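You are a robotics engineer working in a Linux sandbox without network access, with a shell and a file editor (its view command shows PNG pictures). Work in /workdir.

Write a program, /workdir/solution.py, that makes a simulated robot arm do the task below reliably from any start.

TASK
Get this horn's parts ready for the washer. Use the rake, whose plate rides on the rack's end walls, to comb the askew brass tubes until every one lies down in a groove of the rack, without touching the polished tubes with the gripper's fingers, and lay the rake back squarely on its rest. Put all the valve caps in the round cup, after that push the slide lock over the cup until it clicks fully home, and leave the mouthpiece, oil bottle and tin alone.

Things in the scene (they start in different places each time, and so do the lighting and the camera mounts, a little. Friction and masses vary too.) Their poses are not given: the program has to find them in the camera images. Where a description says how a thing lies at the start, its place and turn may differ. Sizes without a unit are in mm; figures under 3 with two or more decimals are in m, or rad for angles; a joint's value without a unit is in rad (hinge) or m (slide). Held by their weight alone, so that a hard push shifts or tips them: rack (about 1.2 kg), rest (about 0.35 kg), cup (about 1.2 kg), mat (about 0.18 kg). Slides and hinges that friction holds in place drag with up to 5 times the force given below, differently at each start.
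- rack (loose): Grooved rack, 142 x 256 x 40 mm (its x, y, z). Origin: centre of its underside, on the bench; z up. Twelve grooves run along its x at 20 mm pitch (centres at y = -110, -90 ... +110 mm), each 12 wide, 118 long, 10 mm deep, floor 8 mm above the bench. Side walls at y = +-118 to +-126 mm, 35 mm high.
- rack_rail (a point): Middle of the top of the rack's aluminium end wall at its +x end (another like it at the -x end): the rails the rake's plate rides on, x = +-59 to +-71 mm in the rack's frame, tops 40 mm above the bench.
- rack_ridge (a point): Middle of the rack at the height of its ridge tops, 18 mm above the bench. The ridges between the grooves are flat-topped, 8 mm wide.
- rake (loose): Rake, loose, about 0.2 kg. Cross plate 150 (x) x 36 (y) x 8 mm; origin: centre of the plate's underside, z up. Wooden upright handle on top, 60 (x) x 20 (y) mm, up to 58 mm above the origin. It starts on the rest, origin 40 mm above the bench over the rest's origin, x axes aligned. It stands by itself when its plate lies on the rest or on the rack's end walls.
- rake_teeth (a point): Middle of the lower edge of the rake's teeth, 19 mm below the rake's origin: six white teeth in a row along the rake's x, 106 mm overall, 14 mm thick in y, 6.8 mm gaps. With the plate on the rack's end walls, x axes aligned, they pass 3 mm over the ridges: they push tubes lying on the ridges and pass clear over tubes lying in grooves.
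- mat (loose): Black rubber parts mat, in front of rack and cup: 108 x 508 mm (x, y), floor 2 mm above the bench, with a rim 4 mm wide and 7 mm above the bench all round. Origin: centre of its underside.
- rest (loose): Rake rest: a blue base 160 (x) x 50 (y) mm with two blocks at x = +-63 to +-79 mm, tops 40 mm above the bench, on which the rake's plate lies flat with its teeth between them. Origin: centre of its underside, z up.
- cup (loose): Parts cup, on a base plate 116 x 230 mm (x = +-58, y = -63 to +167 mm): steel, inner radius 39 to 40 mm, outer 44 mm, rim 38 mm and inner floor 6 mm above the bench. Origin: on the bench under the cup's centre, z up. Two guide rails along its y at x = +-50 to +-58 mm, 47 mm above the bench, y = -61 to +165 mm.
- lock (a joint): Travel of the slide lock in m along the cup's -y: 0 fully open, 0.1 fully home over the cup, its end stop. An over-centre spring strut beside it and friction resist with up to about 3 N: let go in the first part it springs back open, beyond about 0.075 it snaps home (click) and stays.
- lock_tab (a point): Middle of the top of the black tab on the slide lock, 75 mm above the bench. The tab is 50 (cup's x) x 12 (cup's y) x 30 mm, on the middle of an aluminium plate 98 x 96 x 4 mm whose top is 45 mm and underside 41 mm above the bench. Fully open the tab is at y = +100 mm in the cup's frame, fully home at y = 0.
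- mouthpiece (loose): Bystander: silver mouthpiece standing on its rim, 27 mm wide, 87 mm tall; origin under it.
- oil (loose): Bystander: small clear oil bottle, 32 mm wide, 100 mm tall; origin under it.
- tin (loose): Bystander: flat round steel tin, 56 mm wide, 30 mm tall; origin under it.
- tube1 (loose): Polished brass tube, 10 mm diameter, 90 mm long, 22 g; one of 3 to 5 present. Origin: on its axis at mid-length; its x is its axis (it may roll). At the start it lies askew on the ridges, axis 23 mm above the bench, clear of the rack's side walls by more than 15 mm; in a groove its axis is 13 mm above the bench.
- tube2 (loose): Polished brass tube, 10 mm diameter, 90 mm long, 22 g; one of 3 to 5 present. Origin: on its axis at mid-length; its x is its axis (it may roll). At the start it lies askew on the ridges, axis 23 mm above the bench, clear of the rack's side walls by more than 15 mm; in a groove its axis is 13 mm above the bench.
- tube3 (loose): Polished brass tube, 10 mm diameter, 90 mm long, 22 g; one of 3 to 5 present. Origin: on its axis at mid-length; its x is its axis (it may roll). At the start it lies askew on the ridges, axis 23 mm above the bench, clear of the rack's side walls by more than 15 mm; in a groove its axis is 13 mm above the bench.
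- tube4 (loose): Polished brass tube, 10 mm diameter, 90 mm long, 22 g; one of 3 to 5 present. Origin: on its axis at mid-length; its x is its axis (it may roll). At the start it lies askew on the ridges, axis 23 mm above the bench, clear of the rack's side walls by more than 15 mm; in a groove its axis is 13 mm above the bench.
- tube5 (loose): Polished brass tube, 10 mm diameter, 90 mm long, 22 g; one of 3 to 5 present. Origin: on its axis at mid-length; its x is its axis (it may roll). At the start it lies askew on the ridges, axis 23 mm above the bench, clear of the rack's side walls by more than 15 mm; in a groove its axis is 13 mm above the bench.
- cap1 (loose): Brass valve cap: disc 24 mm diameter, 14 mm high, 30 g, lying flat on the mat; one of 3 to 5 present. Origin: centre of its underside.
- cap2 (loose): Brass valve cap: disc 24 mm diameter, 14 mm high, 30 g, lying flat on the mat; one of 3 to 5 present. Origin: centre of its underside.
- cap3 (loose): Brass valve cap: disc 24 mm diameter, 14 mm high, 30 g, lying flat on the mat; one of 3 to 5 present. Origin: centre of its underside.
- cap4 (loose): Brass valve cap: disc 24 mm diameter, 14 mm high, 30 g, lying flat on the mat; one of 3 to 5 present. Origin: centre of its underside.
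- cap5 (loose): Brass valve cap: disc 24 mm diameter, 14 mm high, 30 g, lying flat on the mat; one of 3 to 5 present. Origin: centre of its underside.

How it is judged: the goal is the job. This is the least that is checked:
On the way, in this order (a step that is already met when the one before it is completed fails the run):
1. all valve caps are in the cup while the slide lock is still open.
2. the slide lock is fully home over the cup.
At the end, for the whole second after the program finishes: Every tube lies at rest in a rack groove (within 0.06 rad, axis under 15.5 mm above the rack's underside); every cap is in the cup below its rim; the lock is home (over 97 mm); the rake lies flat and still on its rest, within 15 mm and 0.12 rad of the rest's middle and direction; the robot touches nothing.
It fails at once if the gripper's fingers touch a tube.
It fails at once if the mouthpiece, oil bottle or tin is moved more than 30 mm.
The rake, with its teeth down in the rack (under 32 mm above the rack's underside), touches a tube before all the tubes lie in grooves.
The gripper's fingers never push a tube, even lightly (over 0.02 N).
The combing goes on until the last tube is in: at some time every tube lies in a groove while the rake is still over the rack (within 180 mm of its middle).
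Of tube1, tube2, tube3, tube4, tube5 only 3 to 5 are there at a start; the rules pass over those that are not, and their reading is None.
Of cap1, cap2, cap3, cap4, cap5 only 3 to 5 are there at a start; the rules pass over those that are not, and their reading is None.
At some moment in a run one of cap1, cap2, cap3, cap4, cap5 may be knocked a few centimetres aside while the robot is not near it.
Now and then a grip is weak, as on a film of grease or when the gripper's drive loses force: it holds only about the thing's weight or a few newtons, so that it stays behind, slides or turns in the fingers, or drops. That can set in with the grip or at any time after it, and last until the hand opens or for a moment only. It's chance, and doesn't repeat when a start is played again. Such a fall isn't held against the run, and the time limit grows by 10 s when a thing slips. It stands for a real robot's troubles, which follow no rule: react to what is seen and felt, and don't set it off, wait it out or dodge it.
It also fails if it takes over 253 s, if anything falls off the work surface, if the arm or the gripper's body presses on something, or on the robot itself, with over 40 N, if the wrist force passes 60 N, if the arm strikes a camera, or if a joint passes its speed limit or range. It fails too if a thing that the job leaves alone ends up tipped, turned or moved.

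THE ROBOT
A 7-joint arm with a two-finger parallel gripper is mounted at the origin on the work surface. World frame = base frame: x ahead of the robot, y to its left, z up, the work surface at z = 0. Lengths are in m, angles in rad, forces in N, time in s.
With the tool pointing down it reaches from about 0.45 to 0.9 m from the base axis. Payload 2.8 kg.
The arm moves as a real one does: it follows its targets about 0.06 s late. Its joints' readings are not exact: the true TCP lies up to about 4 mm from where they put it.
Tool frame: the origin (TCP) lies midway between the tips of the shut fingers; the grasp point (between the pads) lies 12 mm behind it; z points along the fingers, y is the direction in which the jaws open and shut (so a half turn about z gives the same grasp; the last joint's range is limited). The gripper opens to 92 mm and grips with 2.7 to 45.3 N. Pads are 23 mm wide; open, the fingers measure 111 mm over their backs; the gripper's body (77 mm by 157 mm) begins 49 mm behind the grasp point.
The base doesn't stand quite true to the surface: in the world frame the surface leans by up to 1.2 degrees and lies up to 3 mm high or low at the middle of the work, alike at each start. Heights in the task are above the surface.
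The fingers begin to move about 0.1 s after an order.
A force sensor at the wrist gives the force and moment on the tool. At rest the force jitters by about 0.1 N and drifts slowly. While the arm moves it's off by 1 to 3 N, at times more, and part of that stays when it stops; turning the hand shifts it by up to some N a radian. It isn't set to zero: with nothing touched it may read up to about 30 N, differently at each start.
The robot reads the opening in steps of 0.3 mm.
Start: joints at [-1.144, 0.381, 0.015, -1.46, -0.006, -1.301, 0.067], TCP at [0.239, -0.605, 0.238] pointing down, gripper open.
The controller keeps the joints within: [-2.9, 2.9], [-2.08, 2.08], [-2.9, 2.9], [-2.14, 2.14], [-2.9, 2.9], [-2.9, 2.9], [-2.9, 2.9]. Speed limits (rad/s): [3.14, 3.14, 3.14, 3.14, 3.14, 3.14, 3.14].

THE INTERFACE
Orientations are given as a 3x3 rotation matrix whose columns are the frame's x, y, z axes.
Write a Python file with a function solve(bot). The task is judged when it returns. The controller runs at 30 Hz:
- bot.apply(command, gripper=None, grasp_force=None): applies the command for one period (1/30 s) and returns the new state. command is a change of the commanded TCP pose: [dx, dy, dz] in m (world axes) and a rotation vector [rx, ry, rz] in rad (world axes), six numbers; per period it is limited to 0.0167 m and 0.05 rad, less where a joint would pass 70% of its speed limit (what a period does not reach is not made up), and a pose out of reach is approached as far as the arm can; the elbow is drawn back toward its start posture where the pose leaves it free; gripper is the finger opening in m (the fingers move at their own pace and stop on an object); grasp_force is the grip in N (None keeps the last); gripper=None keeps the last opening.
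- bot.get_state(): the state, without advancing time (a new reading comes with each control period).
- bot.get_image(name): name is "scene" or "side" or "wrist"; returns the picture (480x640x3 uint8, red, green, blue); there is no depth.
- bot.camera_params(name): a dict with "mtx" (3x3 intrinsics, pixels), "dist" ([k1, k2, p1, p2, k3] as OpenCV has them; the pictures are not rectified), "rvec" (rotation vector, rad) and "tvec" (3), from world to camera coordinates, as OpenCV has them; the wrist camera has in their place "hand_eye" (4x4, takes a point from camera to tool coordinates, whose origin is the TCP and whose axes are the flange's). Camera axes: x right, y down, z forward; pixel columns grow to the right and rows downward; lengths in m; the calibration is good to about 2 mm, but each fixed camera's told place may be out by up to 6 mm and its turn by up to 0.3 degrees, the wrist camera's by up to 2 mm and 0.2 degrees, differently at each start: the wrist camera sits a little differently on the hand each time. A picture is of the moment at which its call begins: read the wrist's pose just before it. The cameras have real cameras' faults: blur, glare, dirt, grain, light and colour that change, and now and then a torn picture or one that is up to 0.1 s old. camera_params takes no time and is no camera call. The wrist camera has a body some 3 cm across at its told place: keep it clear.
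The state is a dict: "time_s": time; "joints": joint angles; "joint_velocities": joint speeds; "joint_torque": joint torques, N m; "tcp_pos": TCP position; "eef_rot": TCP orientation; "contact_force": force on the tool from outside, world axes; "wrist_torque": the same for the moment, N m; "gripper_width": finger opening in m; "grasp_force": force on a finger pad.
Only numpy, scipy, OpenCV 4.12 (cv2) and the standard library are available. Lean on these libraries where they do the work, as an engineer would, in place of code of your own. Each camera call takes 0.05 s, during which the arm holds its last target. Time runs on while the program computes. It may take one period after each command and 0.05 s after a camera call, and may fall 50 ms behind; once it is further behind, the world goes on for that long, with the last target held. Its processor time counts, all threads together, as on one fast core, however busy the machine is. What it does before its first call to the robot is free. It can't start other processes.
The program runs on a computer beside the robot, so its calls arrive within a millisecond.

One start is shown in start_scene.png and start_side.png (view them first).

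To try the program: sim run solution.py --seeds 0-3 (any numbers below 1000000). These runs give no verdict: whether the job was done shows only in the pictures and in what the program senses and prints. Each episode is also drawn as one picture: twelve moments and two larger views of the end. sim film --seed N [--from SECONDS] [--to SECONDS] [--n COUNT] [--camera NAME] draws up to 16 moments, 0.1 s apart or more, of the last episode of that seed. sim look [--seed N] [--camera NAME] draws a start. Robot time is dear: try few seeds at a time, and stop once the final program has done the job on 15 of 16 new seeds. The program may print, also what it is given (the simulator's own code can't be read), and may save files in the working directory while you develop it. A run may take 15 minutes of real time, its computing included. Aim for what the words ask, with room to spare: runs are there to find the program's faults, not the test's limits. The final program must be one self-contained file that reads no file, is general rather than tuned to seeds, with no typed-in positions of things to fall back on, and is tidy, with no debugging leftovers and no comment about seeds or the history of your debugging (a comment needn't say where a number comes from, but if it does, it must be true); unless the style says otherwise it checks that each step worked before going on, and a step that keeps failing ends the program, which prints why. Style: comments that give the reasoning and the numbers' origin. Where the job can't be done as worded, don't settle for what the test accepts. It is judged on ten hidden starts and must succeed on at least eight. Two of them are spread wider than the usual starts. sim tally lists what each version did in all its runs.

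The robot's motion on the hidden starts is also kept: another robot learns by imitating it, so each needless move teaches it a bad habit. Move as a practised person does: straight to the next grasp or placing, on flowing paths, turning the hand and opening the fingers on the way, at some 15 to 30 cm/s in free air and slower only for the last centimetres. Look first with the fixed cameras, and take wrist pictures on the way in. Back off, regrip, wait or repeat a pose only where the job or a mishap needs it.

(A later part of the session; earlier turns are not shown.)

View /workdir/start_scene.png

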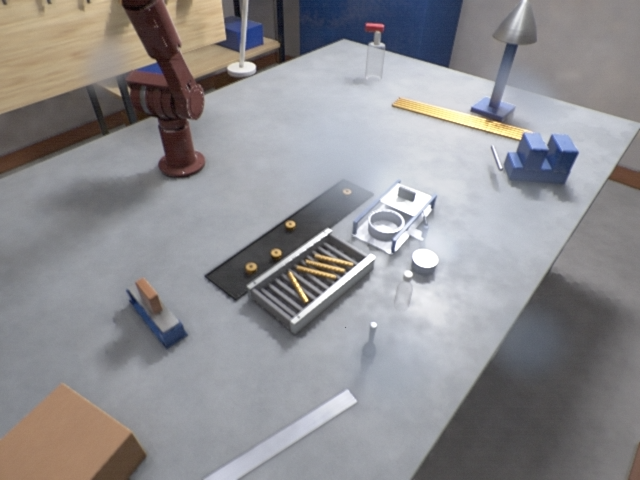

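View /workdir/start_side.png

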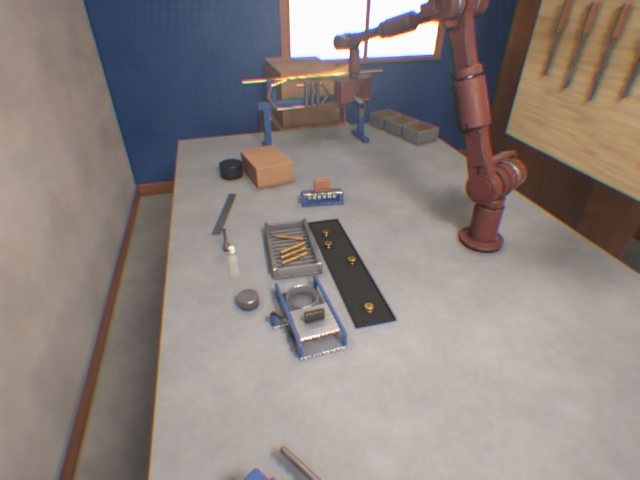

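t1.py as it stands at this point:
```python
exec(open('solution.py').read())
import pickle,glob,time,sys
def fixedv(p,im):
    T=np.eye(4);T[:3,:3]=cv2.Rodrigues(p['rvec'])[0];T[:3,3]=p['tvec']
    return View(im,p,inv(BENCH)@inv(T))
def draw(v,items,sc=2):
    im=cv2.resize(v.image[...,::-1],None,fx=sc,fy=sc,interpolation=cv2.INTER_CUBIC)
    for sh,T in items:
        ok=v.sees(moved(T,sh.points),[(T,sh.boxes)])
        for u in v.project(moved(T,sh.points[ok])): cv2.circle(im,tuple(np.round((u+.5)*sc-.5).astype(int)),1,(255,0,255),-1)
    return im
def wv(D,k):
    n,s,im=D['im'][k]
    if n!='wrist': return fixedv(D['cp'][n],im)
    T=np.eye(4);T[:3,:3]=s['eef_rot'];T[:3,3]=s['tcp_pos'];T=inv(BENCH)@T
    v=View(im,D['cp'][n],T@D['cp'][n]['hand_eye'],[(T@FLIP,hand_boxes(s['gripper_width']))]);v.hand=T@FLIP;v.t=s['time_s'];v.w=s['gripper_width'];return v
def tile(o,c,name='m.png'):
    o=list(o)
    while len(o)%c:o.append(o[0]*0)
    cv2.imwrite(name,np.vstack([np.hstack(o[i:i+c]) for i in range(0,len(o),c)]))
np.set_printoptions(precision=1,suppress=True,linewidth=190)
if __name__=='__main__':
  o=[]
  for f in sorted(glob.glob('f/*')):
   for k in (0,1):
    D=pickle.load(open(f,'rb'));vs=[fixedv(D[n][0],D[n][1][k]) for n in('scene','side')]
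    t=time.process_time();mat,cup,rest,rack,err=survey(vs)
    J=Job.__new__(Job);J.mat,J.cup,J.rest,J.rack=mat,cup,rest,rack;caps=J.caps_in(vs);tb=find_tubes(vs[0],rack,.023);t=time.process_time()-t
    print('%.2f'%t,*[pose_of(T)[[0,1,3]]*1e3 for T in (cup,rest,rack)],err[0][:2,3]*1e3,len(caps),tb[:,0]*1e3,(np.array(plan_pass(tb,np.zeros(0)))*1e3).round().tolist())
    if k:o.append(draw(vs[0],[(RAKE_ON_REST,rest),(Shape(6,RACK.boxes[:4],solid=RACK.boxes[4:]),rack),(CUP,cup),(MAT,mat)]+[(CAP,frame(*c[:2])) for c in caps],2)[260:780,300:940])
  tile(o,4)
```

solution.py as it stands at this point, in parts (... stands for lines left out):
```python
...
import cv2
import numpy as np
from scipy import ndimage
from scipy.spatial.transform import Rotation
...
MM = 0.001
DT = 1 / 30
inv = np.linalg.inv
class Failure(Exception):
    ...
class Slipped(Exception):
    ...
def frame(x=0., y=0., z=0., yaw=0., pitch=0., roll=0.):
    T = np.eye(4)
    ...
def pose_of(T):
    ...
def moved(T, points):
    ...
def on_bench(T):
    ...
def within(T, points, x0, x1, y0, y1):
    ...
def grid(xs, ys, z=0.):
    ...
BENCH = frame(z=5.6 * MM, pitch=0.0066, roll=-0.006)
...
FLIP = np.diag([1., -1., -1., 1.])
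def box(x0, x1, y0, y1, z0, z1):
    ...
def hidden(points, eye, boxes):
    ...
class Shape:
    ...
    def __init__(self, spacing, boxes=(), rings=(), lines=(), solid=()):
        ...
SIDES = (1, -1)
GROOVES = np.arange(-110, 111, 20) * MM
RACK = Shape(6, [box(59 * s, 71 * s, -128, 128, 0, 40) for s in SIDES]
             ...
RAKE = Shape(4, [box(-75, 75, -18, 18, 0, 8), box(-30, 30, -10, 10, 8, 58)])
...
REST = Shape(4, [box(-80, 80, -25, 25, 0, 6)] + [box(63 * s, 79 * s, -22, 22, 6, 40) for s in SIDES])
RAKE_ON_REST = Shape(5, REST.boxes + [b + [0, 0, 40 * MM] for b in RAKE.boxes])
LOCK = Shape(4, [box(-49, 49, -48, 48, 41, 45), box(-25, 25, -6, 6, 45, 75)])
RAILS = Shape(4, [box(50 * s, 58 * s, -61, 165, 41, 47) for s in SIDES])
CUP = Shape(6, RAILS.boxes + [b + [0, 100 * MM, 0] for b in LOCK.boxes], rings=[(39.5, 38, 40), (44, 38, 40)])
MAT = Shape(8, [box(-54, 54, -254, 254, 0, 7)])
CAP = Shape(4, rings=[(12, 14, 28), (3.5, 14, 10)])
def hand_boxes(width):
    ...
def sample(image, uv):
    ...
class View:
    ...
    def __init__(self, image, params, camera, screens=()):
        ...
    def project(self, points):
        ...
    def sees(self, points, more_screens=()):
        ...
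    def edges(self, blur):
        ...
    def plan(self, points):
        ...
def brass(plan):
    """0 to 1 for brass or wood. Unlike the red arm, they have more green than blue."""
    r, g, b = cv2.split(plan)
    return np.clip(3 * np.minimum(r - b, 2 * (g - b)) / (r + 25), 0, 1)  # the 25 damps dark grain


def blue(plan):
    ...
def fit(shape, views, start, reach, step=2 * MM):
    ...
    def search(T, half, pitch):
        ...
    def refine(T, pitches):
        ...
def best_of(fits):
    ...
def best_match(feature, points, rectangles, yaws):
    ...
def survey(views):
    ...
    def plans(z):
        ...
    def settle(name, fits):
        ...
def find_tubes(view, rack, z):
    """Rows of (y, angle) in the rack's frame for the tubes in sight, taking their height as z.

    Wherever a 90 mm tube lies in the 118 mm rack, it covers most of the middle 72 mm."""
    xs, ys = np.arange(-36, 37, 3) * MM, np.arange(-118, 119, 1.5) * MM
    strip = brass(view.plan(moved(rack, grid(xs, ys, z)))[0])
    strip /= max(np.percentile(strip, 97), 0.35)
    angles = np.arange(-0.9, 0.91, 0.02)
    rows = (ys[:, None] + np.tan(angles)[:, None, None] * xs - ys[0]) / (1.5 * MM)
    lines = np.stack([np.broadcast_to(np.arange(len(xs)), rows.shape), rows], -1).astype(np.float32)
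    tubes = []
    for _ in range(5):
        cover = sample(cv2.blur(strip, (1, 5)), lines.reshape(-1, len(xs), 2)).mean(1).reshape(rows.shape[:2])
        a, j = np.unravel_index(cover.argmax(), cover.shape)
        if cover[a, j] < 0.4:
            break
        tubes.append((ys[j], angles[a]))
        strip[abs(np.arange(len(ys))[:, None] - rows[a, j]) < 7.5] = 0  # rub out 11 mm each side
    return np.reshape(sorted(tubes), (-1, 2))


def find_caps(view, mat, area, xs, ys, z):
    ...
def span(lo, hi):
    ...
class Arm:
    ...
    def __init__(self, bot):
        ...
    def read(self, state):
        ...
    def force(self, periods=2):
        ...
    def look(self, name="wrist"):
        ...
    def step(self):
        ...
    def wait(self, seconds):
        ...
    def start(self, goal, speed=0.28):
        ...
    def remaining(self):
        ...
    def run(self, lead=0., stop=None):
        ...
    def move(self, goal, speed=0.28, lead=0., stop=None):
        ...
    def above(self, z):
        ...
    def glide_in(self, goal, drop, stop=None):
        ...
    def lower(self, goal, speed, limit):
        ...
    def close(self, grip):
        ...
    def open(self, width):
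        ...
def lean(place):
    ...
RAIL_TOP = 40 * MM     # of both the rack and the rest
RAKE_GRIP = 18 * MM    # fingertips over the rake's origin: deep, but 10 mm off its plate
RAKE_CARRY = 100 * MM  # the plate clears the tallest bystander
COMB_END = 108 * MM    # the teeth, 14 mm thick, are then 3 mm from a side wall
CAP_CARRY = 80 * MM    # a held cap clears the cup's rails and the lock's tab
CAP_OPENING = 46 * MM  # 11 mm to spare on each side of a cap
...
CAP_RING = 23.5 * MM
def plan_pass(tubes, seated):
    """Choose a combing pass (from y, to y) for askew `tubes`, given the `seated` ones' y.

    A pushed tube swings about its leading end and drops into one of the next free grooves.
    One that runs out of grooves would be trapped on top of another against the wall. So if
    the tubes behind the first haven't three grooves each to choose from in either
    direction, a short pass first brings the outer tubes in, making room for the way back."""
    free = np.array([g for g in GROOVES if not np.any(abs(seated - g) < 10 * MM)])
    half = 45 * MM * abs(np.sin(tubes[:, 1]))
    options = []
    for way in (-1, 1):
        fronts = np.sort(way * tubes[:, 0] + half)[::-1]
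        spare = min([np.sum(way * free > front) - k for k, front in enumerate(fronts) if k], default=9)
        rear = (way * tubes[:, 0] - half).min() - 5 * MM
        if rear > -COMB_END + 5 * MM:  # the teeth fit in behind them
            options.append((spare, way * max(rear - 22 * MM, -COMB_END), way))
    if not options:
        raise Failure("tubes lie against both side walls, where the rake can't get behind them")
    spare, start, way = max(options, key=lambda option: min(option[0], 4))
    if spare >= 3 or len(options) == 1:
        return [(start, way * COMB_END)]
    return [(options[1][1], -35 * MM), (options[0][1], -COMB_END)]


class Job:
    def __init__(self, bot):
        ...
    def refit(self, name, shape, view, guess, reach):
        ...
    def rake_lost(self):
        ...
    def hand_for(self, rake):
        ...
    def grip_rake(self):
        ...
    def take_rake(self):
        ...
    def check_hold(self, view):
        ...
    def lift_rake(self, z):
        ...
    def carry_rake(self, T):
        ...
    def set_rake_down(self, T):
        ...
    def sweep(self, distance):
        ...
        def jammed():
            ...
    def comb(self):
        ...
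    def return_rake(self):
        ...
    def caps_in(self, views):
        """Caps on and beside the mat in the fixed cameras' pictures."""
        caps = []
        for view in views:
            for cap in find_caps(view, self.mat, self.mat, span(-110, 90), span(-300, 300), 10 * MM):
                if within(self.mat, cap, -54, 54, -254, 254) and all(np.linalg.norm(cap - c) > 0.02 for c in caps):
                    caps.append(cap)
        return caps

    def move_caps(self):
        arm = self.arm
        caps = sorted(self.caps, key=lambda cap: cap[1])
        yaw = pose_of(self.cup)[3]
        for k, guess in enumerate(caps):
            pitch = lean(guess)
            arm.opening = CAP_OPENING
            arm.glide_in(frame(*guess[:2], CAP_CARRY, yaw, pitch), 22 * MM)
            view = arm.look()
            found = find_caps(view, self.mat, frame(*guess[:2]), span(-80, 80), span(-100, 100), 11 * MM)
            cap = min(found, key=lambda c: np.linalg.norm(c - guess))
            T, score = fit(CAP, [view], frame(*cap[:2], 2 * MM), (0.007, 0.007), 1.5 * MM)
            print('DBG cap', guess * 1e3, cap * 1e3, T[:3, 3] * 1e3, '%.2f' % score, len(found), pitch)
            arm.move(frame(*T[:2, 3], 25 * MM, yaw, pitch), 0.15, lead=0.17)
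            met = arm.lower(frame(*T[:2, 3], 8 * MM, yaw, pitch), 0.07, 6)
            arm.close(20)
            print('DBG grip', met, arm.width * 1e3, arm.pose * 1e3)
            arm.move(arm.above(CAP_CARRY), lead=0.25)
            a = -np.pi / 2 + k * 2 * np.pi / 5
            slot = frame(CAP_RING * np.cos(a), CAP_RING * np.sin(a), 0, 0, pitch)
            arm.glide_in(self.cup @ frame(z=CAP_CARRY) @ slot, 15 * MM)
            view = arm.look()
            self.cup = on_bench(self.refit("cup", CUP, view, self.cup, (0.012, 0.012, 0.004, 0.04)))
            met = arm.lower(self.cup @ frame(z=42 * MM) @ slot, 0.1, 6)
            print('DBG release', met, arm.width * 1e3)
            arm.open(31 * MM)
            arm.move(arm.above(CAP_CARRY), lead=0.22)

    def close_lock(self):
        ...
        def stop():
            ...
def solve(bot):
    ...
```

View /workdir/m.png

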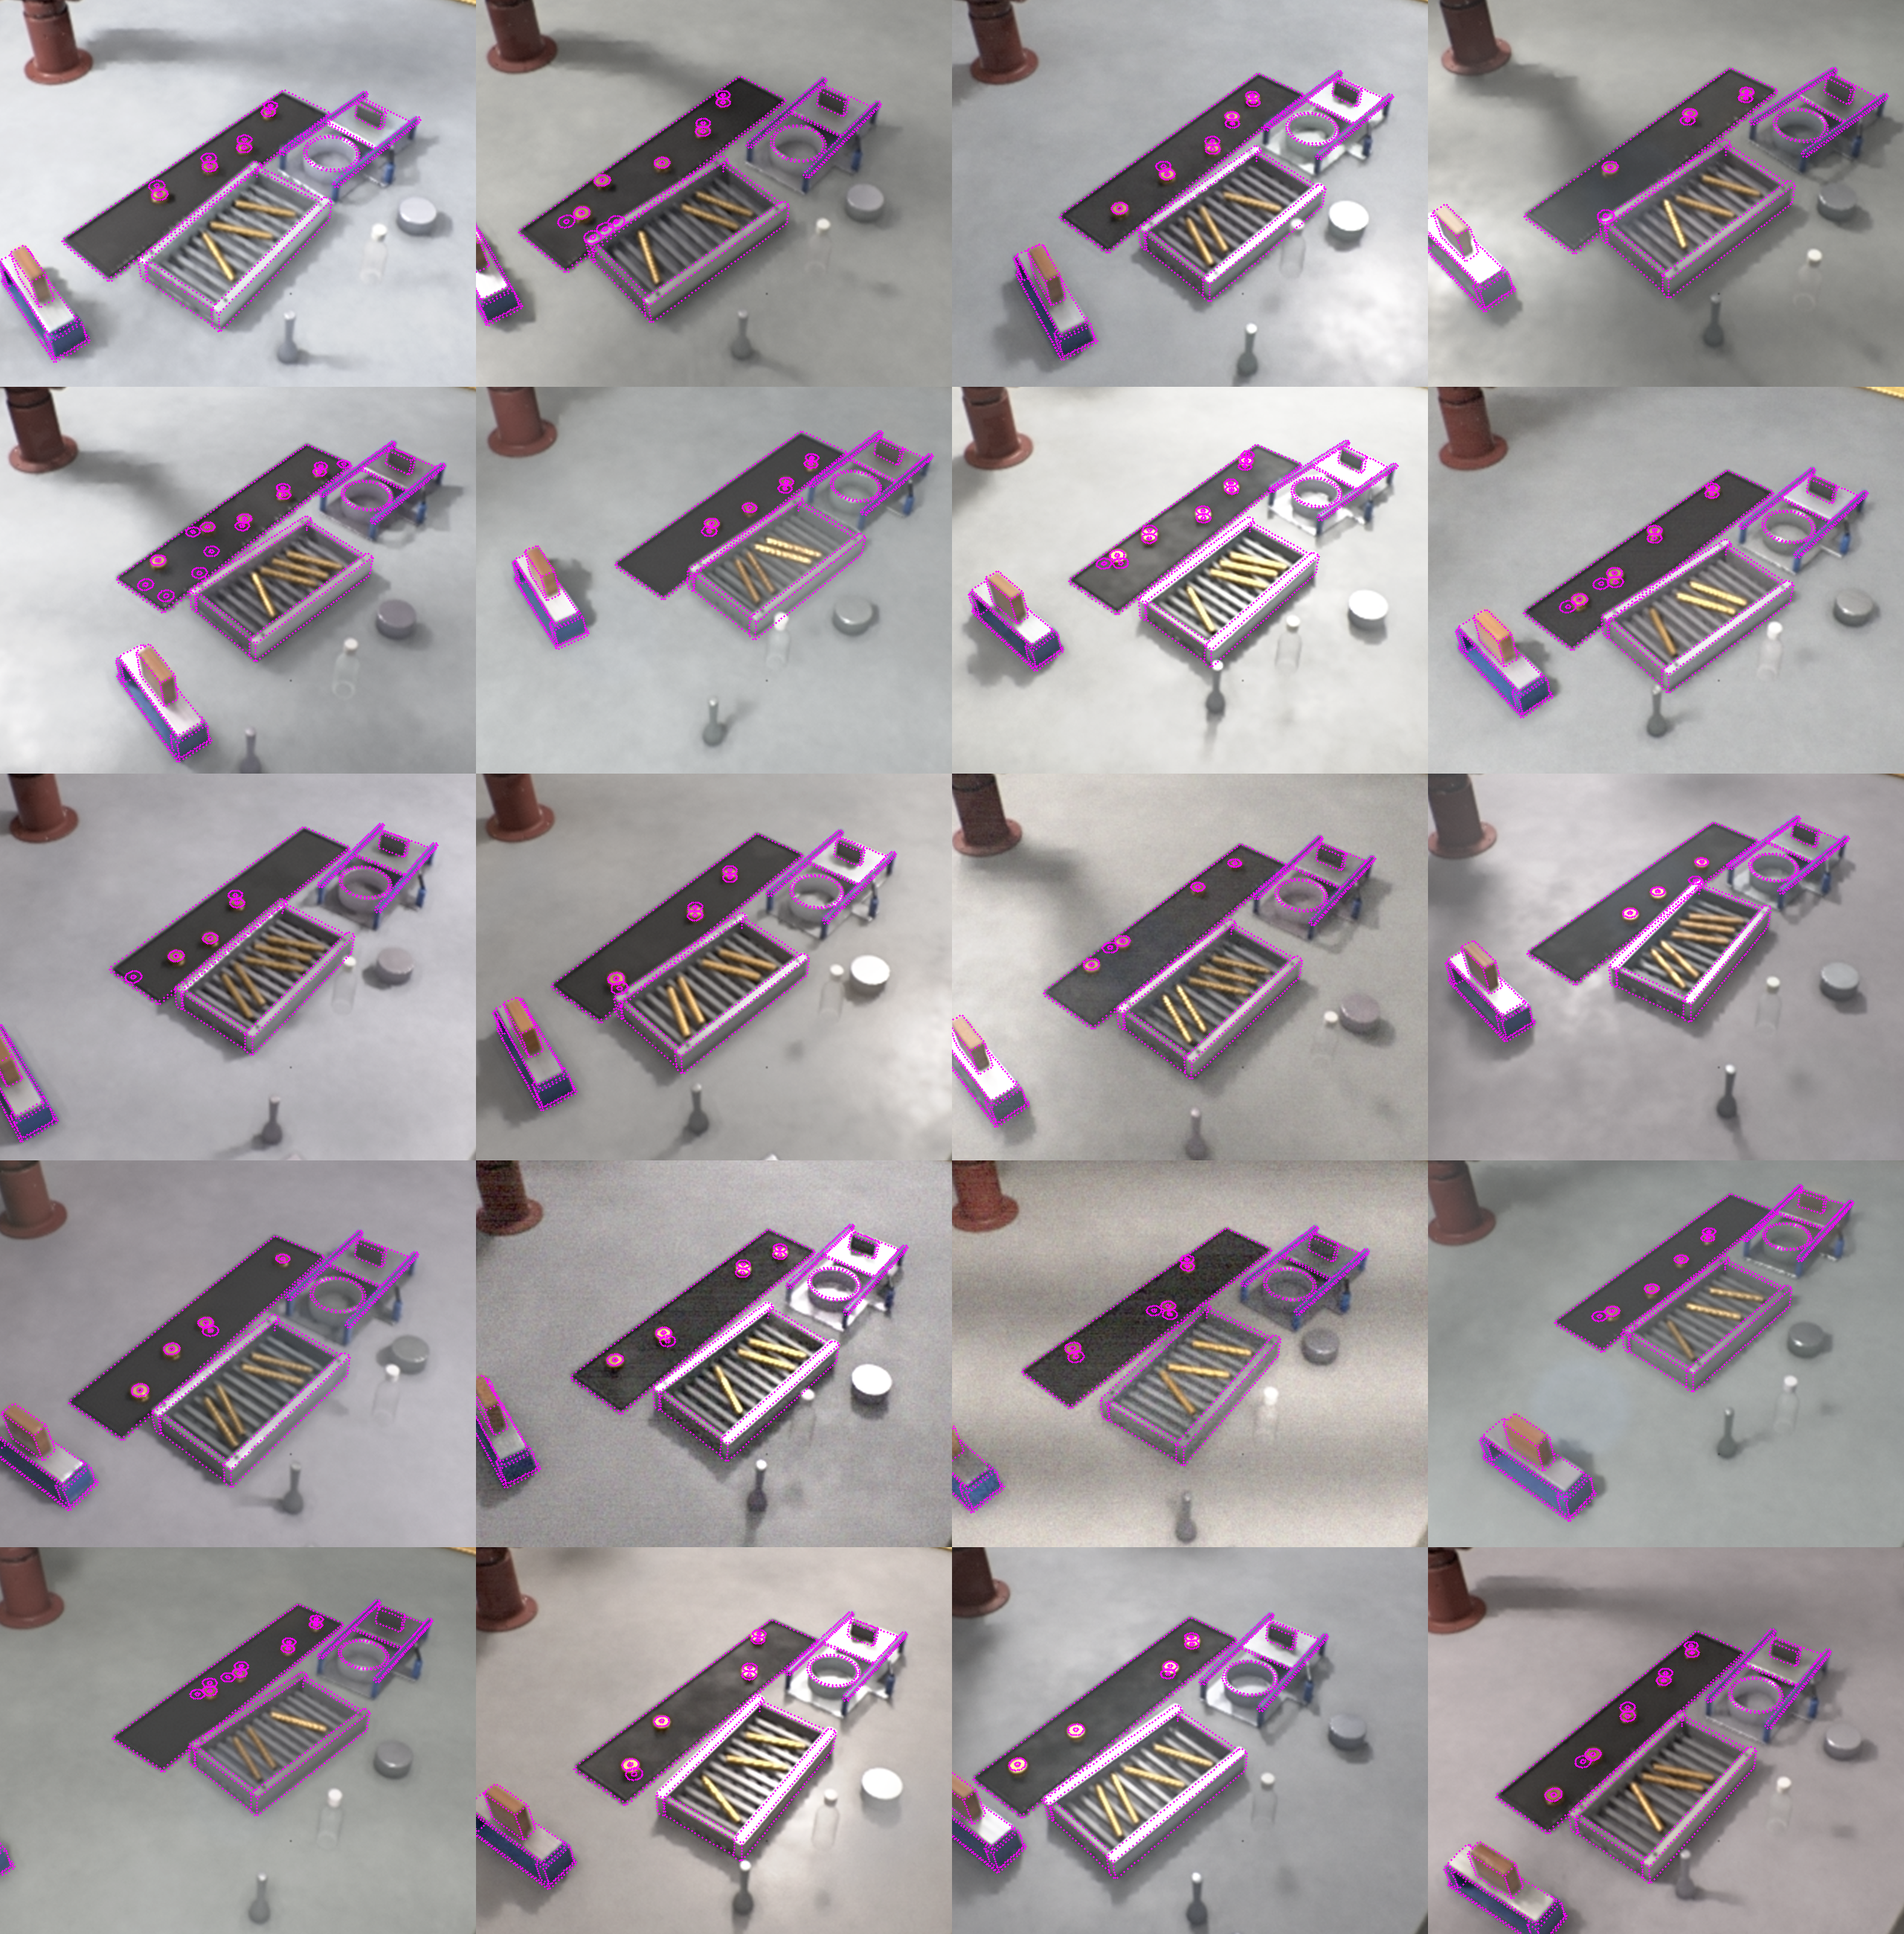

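```bash
cd /workdir; python3 - <<'E'
s=open('solution.py').read()
a=s.index("    tubes = []\n    for _ in range(5):");b=s.index("def span(")
s=s[:a]+'''
    def cover():
        return sample(cv2.blur(strip, (1, 5)), lines.reshape(-1, len(xs), 2)).mean(1).reshape(rows.shape[:2])

    whole = cover()
    crest = whole == ndimage.maximum_filter(whole, (1, 7))  # a blurred tube's flanks don't count
    tubes = []
    for _ in range(5):
        left = cover() * crest
        a, j = np.unravel_index(left.argmax(), left.shape)
        if left[a, j] < 0.45:
            break
        tubes.append((ys[j], angles[a]))
        strip[abs(np.arange(len(ys))[:, None] - rows[a, j]) < 8] = 0  # rub out 12 mm each side
    return np.reshape(sorted(tubes), (-1, 2))


def spots(like, points, least):
    """The points at which a map with 2 mm cells shows cap-sized spots, the clearest first."""
    r = np.linalg.norm(grid(*[np.arange(-26, 27, 2.)] * 2), axis=2)
    disc, ring = r <= 11, (r > 19) & (r <= 26)
    kernel = np.float32(disc / disc.sum() - 0.7 * ring / ring.sum())
    like, found = np.float32(like), []
    for _ in range(8):
        _, top, _, (i, j) = cv2.minMaxLoc(cv2.filter2D(like, -1, kernel, borderType=cv2.BORDER_CONSTANT))
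        if top < least:
            break
        found.append(points[j, i])
        print('DBG spot %.2f'%top,end=' ') if VERB else 0
        cv2.circle(like, (i, j), 9, 0, -1)
    return found
VERB=0

def cap_colour(view, points, mat):
    """How cap-like the wrist picture is. Glare there turns a cap's top white or cyan, so on
    the black mat anything bright counts as well as brass."""
    plan, seen = view.plan(points)
    ground = cv2.medianBlur(np.uint8(np.clip(plan, 0, 255)), 25)
    bright = np.clip((plan - ground).max(2) / 50 - 0.3, 0, 1)
    bright *= within(mat, points, -48, 48, -248, 248) & ndimage.binary_erosion(seen, iterations=8, border_value=1)
    return np.maximum(brass(plan), bright)


'''+s[b:]
a=s.index("        caps = []\n        for view in views:");b=s.index("    def move_caps")
s=s[:a]+'''        points = moved(self.mat, grid(span(-110, 90), span(-300, 300), 10 * MM))
        like = np.mean([brass(view.plan(points)[0]) for view in views], 0)
        like *= ~within(self.rack, points, -71, 71, -128, 128) & ~within(self.rest, points, -100, 100, -45, 45)
        return spots(like, points, 0.3)

'''+s[b:]
s=s.replace("""            found = find_caps(view, self.mat, frame(*guess[:2]), span(-80, 80), span(-100, 100), 11 * MM)
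""","""            points = guess + grid(span(-80, 80), span(-100, 100))
            found = spots(cap_colour(view, points, self.mat), points, 0.3)
""").replace("(r + 25), 0, 1)  # the 25","(r + 40), 0, 1)  # the 40")
open('solution.py','w').write(s)
E
sed -i 's/^import pickle,glob,time,sys/import pickle,glob,time,sys/; s/^  o=\[\]$/  o=[];VERB=1/; s/for k in (0,1):/for k in (1,):/; s/\*\[pose_of(T)\[\[0,1,3\]\]\*1e3 for T in (cup,rest,rack)\],//' t1.py; OMP_NUM_THREADS=1 python3 t1.py | sed 's/DBG spot//g'
```

```text
 0.80  0.79  0.79  0.75  0.36 0.44 [-8.1  2.3] 5 [-44.5  11.   68. ] [[108.0, -108.0]]
 0.86  0.86  0.82  0.81  0.75 0.35 [4.  4.3] 5 [-73.   36.5  69.5] [[108.0, -108.0]]
 0.82  0.82  0.82  0.81  0.80  0.34 0.35 [-2.1  4. ] 6 [-76.  -46.   36.5] [[-108.0, 108.0]]
 0.86  0.84  0.78 0.36 [-3.8  8.8] 3 [-46.    8.   69.5] [[108.0, -108.0]]
 0.83  0.79  0.78  0.75  0.66  0.46  0.48  0.35 0.34 [4.3 4. ] 8 [-40.   11.   36.5  65. ] [[108.0, -108.0]]
 0.85  0.85  0.85  0.84 0.35 [-3.1  7.2] 4 [-68.5 -40.   14.   30.5] [[-108.0, 108.0]]
 0.73  0.73  0.73  0.73  0.69  0.31 0.35 [-2.8  3.8] 6 [-76.    8.   36.5  59. ] [[104.0, -108.0]]
 0.84  0.81  0.78  0.78  0.31 0.34 [5.2 3.8] 5 [-73.    8.   36.5] [[79.0, -108.0]]
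 0.78  0.77  0.74  0.32 0.32 [-0.1  6.2] 4 [-74.5 -46.    9.5  39.5  66.5] [[-108.0, -35.0], [108.0, -108.0]]
 0.81  0.79  0.78 0.31 [5.2 8.6] 3 [-73.  -47.5  36.5  66.5] [[-108.0, -35.0], [108.0, -108.0]]
 0.84  0.81  0.81  0.80 0.31 [-0.8  6.9] 4 [-77.5 -50.5   9.5  38.   68. ] [[-108.0, -35.0], [108.0, -108.0]]
 0.78  0.73  0.67 0.32 [-1.7  5.9] 3 [-76.  -47.5  11.   42.5  63.5] [[-108.0, -35.0], [108.0, -108.0]]
 0.78  0.76  0.75  0.74  0.30 0.32 [1.  3.4] 5 [-71.5 -49.   41.   68. ] [[-108.0, -35.0], [108.0, -108.0]]
 0.81  0.75  0.74  0.72  0.34  0.34  0.32 0.32 [-0.2  6.9] 7 [-50.5  33.5  63.5] [[106.0, -108.0]]
 0.88  0.84  0.81 0.31 [2.8 2.6] 3 [-43.   8.  68.] [[108.0, -108.0]]
 0.76  0.75  0.73  0.73  0.36 0.33 [-1.1  1.3] 5 [-71.5  14.   71. ] [[108.0, -108.0]]
 0.85  0.84  0.84  0.84 0.34 [-2.9  7.6] 4 [-74.5 -43.   42.5] [[-108.0, 108.0]]
 0.82  0.82  0.79  0.74 0.34 [4.6 8.5] 4 [-77.5   9.5  65. ] [[107.0, -108.0]]
 0.79  0.73  0.71  0.61  0.30 0.34 [-2.2  6.6] 5 [-74.5 -46.   11.   68. ] [[-108.0, 108.0]]
 0.81  0.81  0.80  0.80  0.78  0.34  0.31 0.34 [0.7 5.1] 7 [-43.  11.  35.] [[79.0, -108.0]]
```

```bash
cd /workdir; python3 - <<'E'
s=open('solution.py').read()
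s=s.replace("return spots(like, points, 0.3)","return spots(like, points, 0.52)").replace("cv2.circle(like, (i, j), 9, 0, -1)","cv2.circle(like, (i, j), 10, 0, -1)")
s=s.replace("way * max(rear - 22 * MM, -COMB_END), way","-way * COMB_END, way").replace("way * free > front)","way * free > front + 3 * MM)")
open('solution.py','w').write(s)
E
cat > go.sh <<'E'
cat solution.py rec.py > dev.py; sim run dev.py --seeds $1 | sed 's/DBG //'
E
time sh go.sh 3
```

```text
seed 3: ran (38.42 s, 0.15 s of it while the program computed)
  peaks (forces smoothed over 0.04 s; joint_speed as a share of its limit): {'wrist_N': 6.53, 'joint_speed': 0.21}
  printed:
    [475.7  65.8  -1.3] [628.1 212.2  69.9] [ 486.7 -413.1 -236.7] [619.2 -42.2  23.1] 
    [[ -74.5  -46.     9.5   39.5   66.5]
     [-440.  -420.   400.   360.   400. ]] [(-0.108, -0.035), (0.108, -0.108)] 3
    rake [ 479.7 -419.4   -3.6 -240.1] 0.44 t=2.0
    rack0 [614.9 -46.1  -0.4   1.8] 0.54
    held [  0.1  -0.5 -20.1   0.   -8.9  -0. ] 0.50
    rack [613.4 -46.7  -1.4  19.1] 0.54 t=5.1
    down True [ 0.4  0.1 38.  -1.2 -1.  -0.3]
    sweep False [-1.1  0.3 -0. ] [-0.   2.7  0. ] [0.7 5.7 0.1] [  0.7 -33.9  36.6   1.7  -1.7  -0.6]
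    held [  0.2  -0.9 -21.   -0.    1.2  -0. ] 0.45
    rack [614.5 -47.6  -0.4  24.2] 0.49 t=9.0
    down True [-0.1  0.8 36.   1.5  0.6 -0.4]
    sweep False [ 0.2  0.4 -0. ] [0.9 2.7 0.1] [2.4 5.7 0.3] [  -0.4 -110.    35.8   -2.3    0.1   -0.1]
    held [  0.2  -0.4 -19.5  -0.   -8.9  -0. ] 0.52
    tubes [[-70.  -50.5 -29.5  30.5  51.5]
     [  0.    0.    0.    0.    0. ]]
    held [  0.4  -0.4 -22.1   0.  -27.6  -0. ] 0.50
    down True [-0.  -0.  35.4  0.1  0.5  0.1]
    placed [-0.5  0.  36.4  0.   0.   0. ] 0.5311954021453857
    cap [ 487.5 -110.2   10. ] [ 481.5 -112.2   10. ] [ 481.9 -112.8    2. ] 0.62 2 0.0
    grip False 23.174999999999997 [ 481.  -112.3    6.7   70.3    2.2    0.4]
    cup [624.2 209.8  -1.   75.5] 0.46 t=22.9
    release False 23.174999999999997
    cap [499.6 -42.3  10. ] [493.6 -46.3  10. ] [494.6 -46.8   2. ] 0.64 4 0.0
    grip False 23.174999999999997 [494.2 -46.9   6.5  68.3   1.7  -0.1]
    cup [624.2 209.8  -2.   75.5] 0.44 t=28.1
    release False 23.174999999999997
    cap [475.7  53.8  10. ] [469.7  49.8  10. ] [469.4  49.8   2. ] 0.59 1 0.0
    grip False 23.174999999999997 [469.1  49.8   6.5  70.    1.9  -0.3]
    cup [624.8 209.3  -0.4  75.5] 0.45 t=33.1
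    release False 23.174999999999997
    [[130.3 128.1 125.5 120.6 114.6 111.1 105.9  99.6  93.2  87.3  81.9  76.9  72.   67.   61.9  56.6  51.3  46.2  41.1  35.7  30.2  24.6  19.2  15.3]
     [ -0.1   0.    0.1  -0.3  -0.5   2.8   2.9   2.3   2.2   1.9   1.5   1.7   2.1   2.2   2.8   2.7   2.9   3.6   3.8   3.9   4.1   3.9   3.3   2.7]]
    lock [ -0.5 -10.3  -0.6  -5.9   0.    0. ] [-0.5  9.3  0.   0.   0.   0. ] 0.32259124517440796 0.5400132536888123
    key 3961724
seed 3 drawn, picture: /workdir/pics/film_24_3.png
1 run

real	1m0.892s
user	0m0.043s
sys	0m0.012s
```

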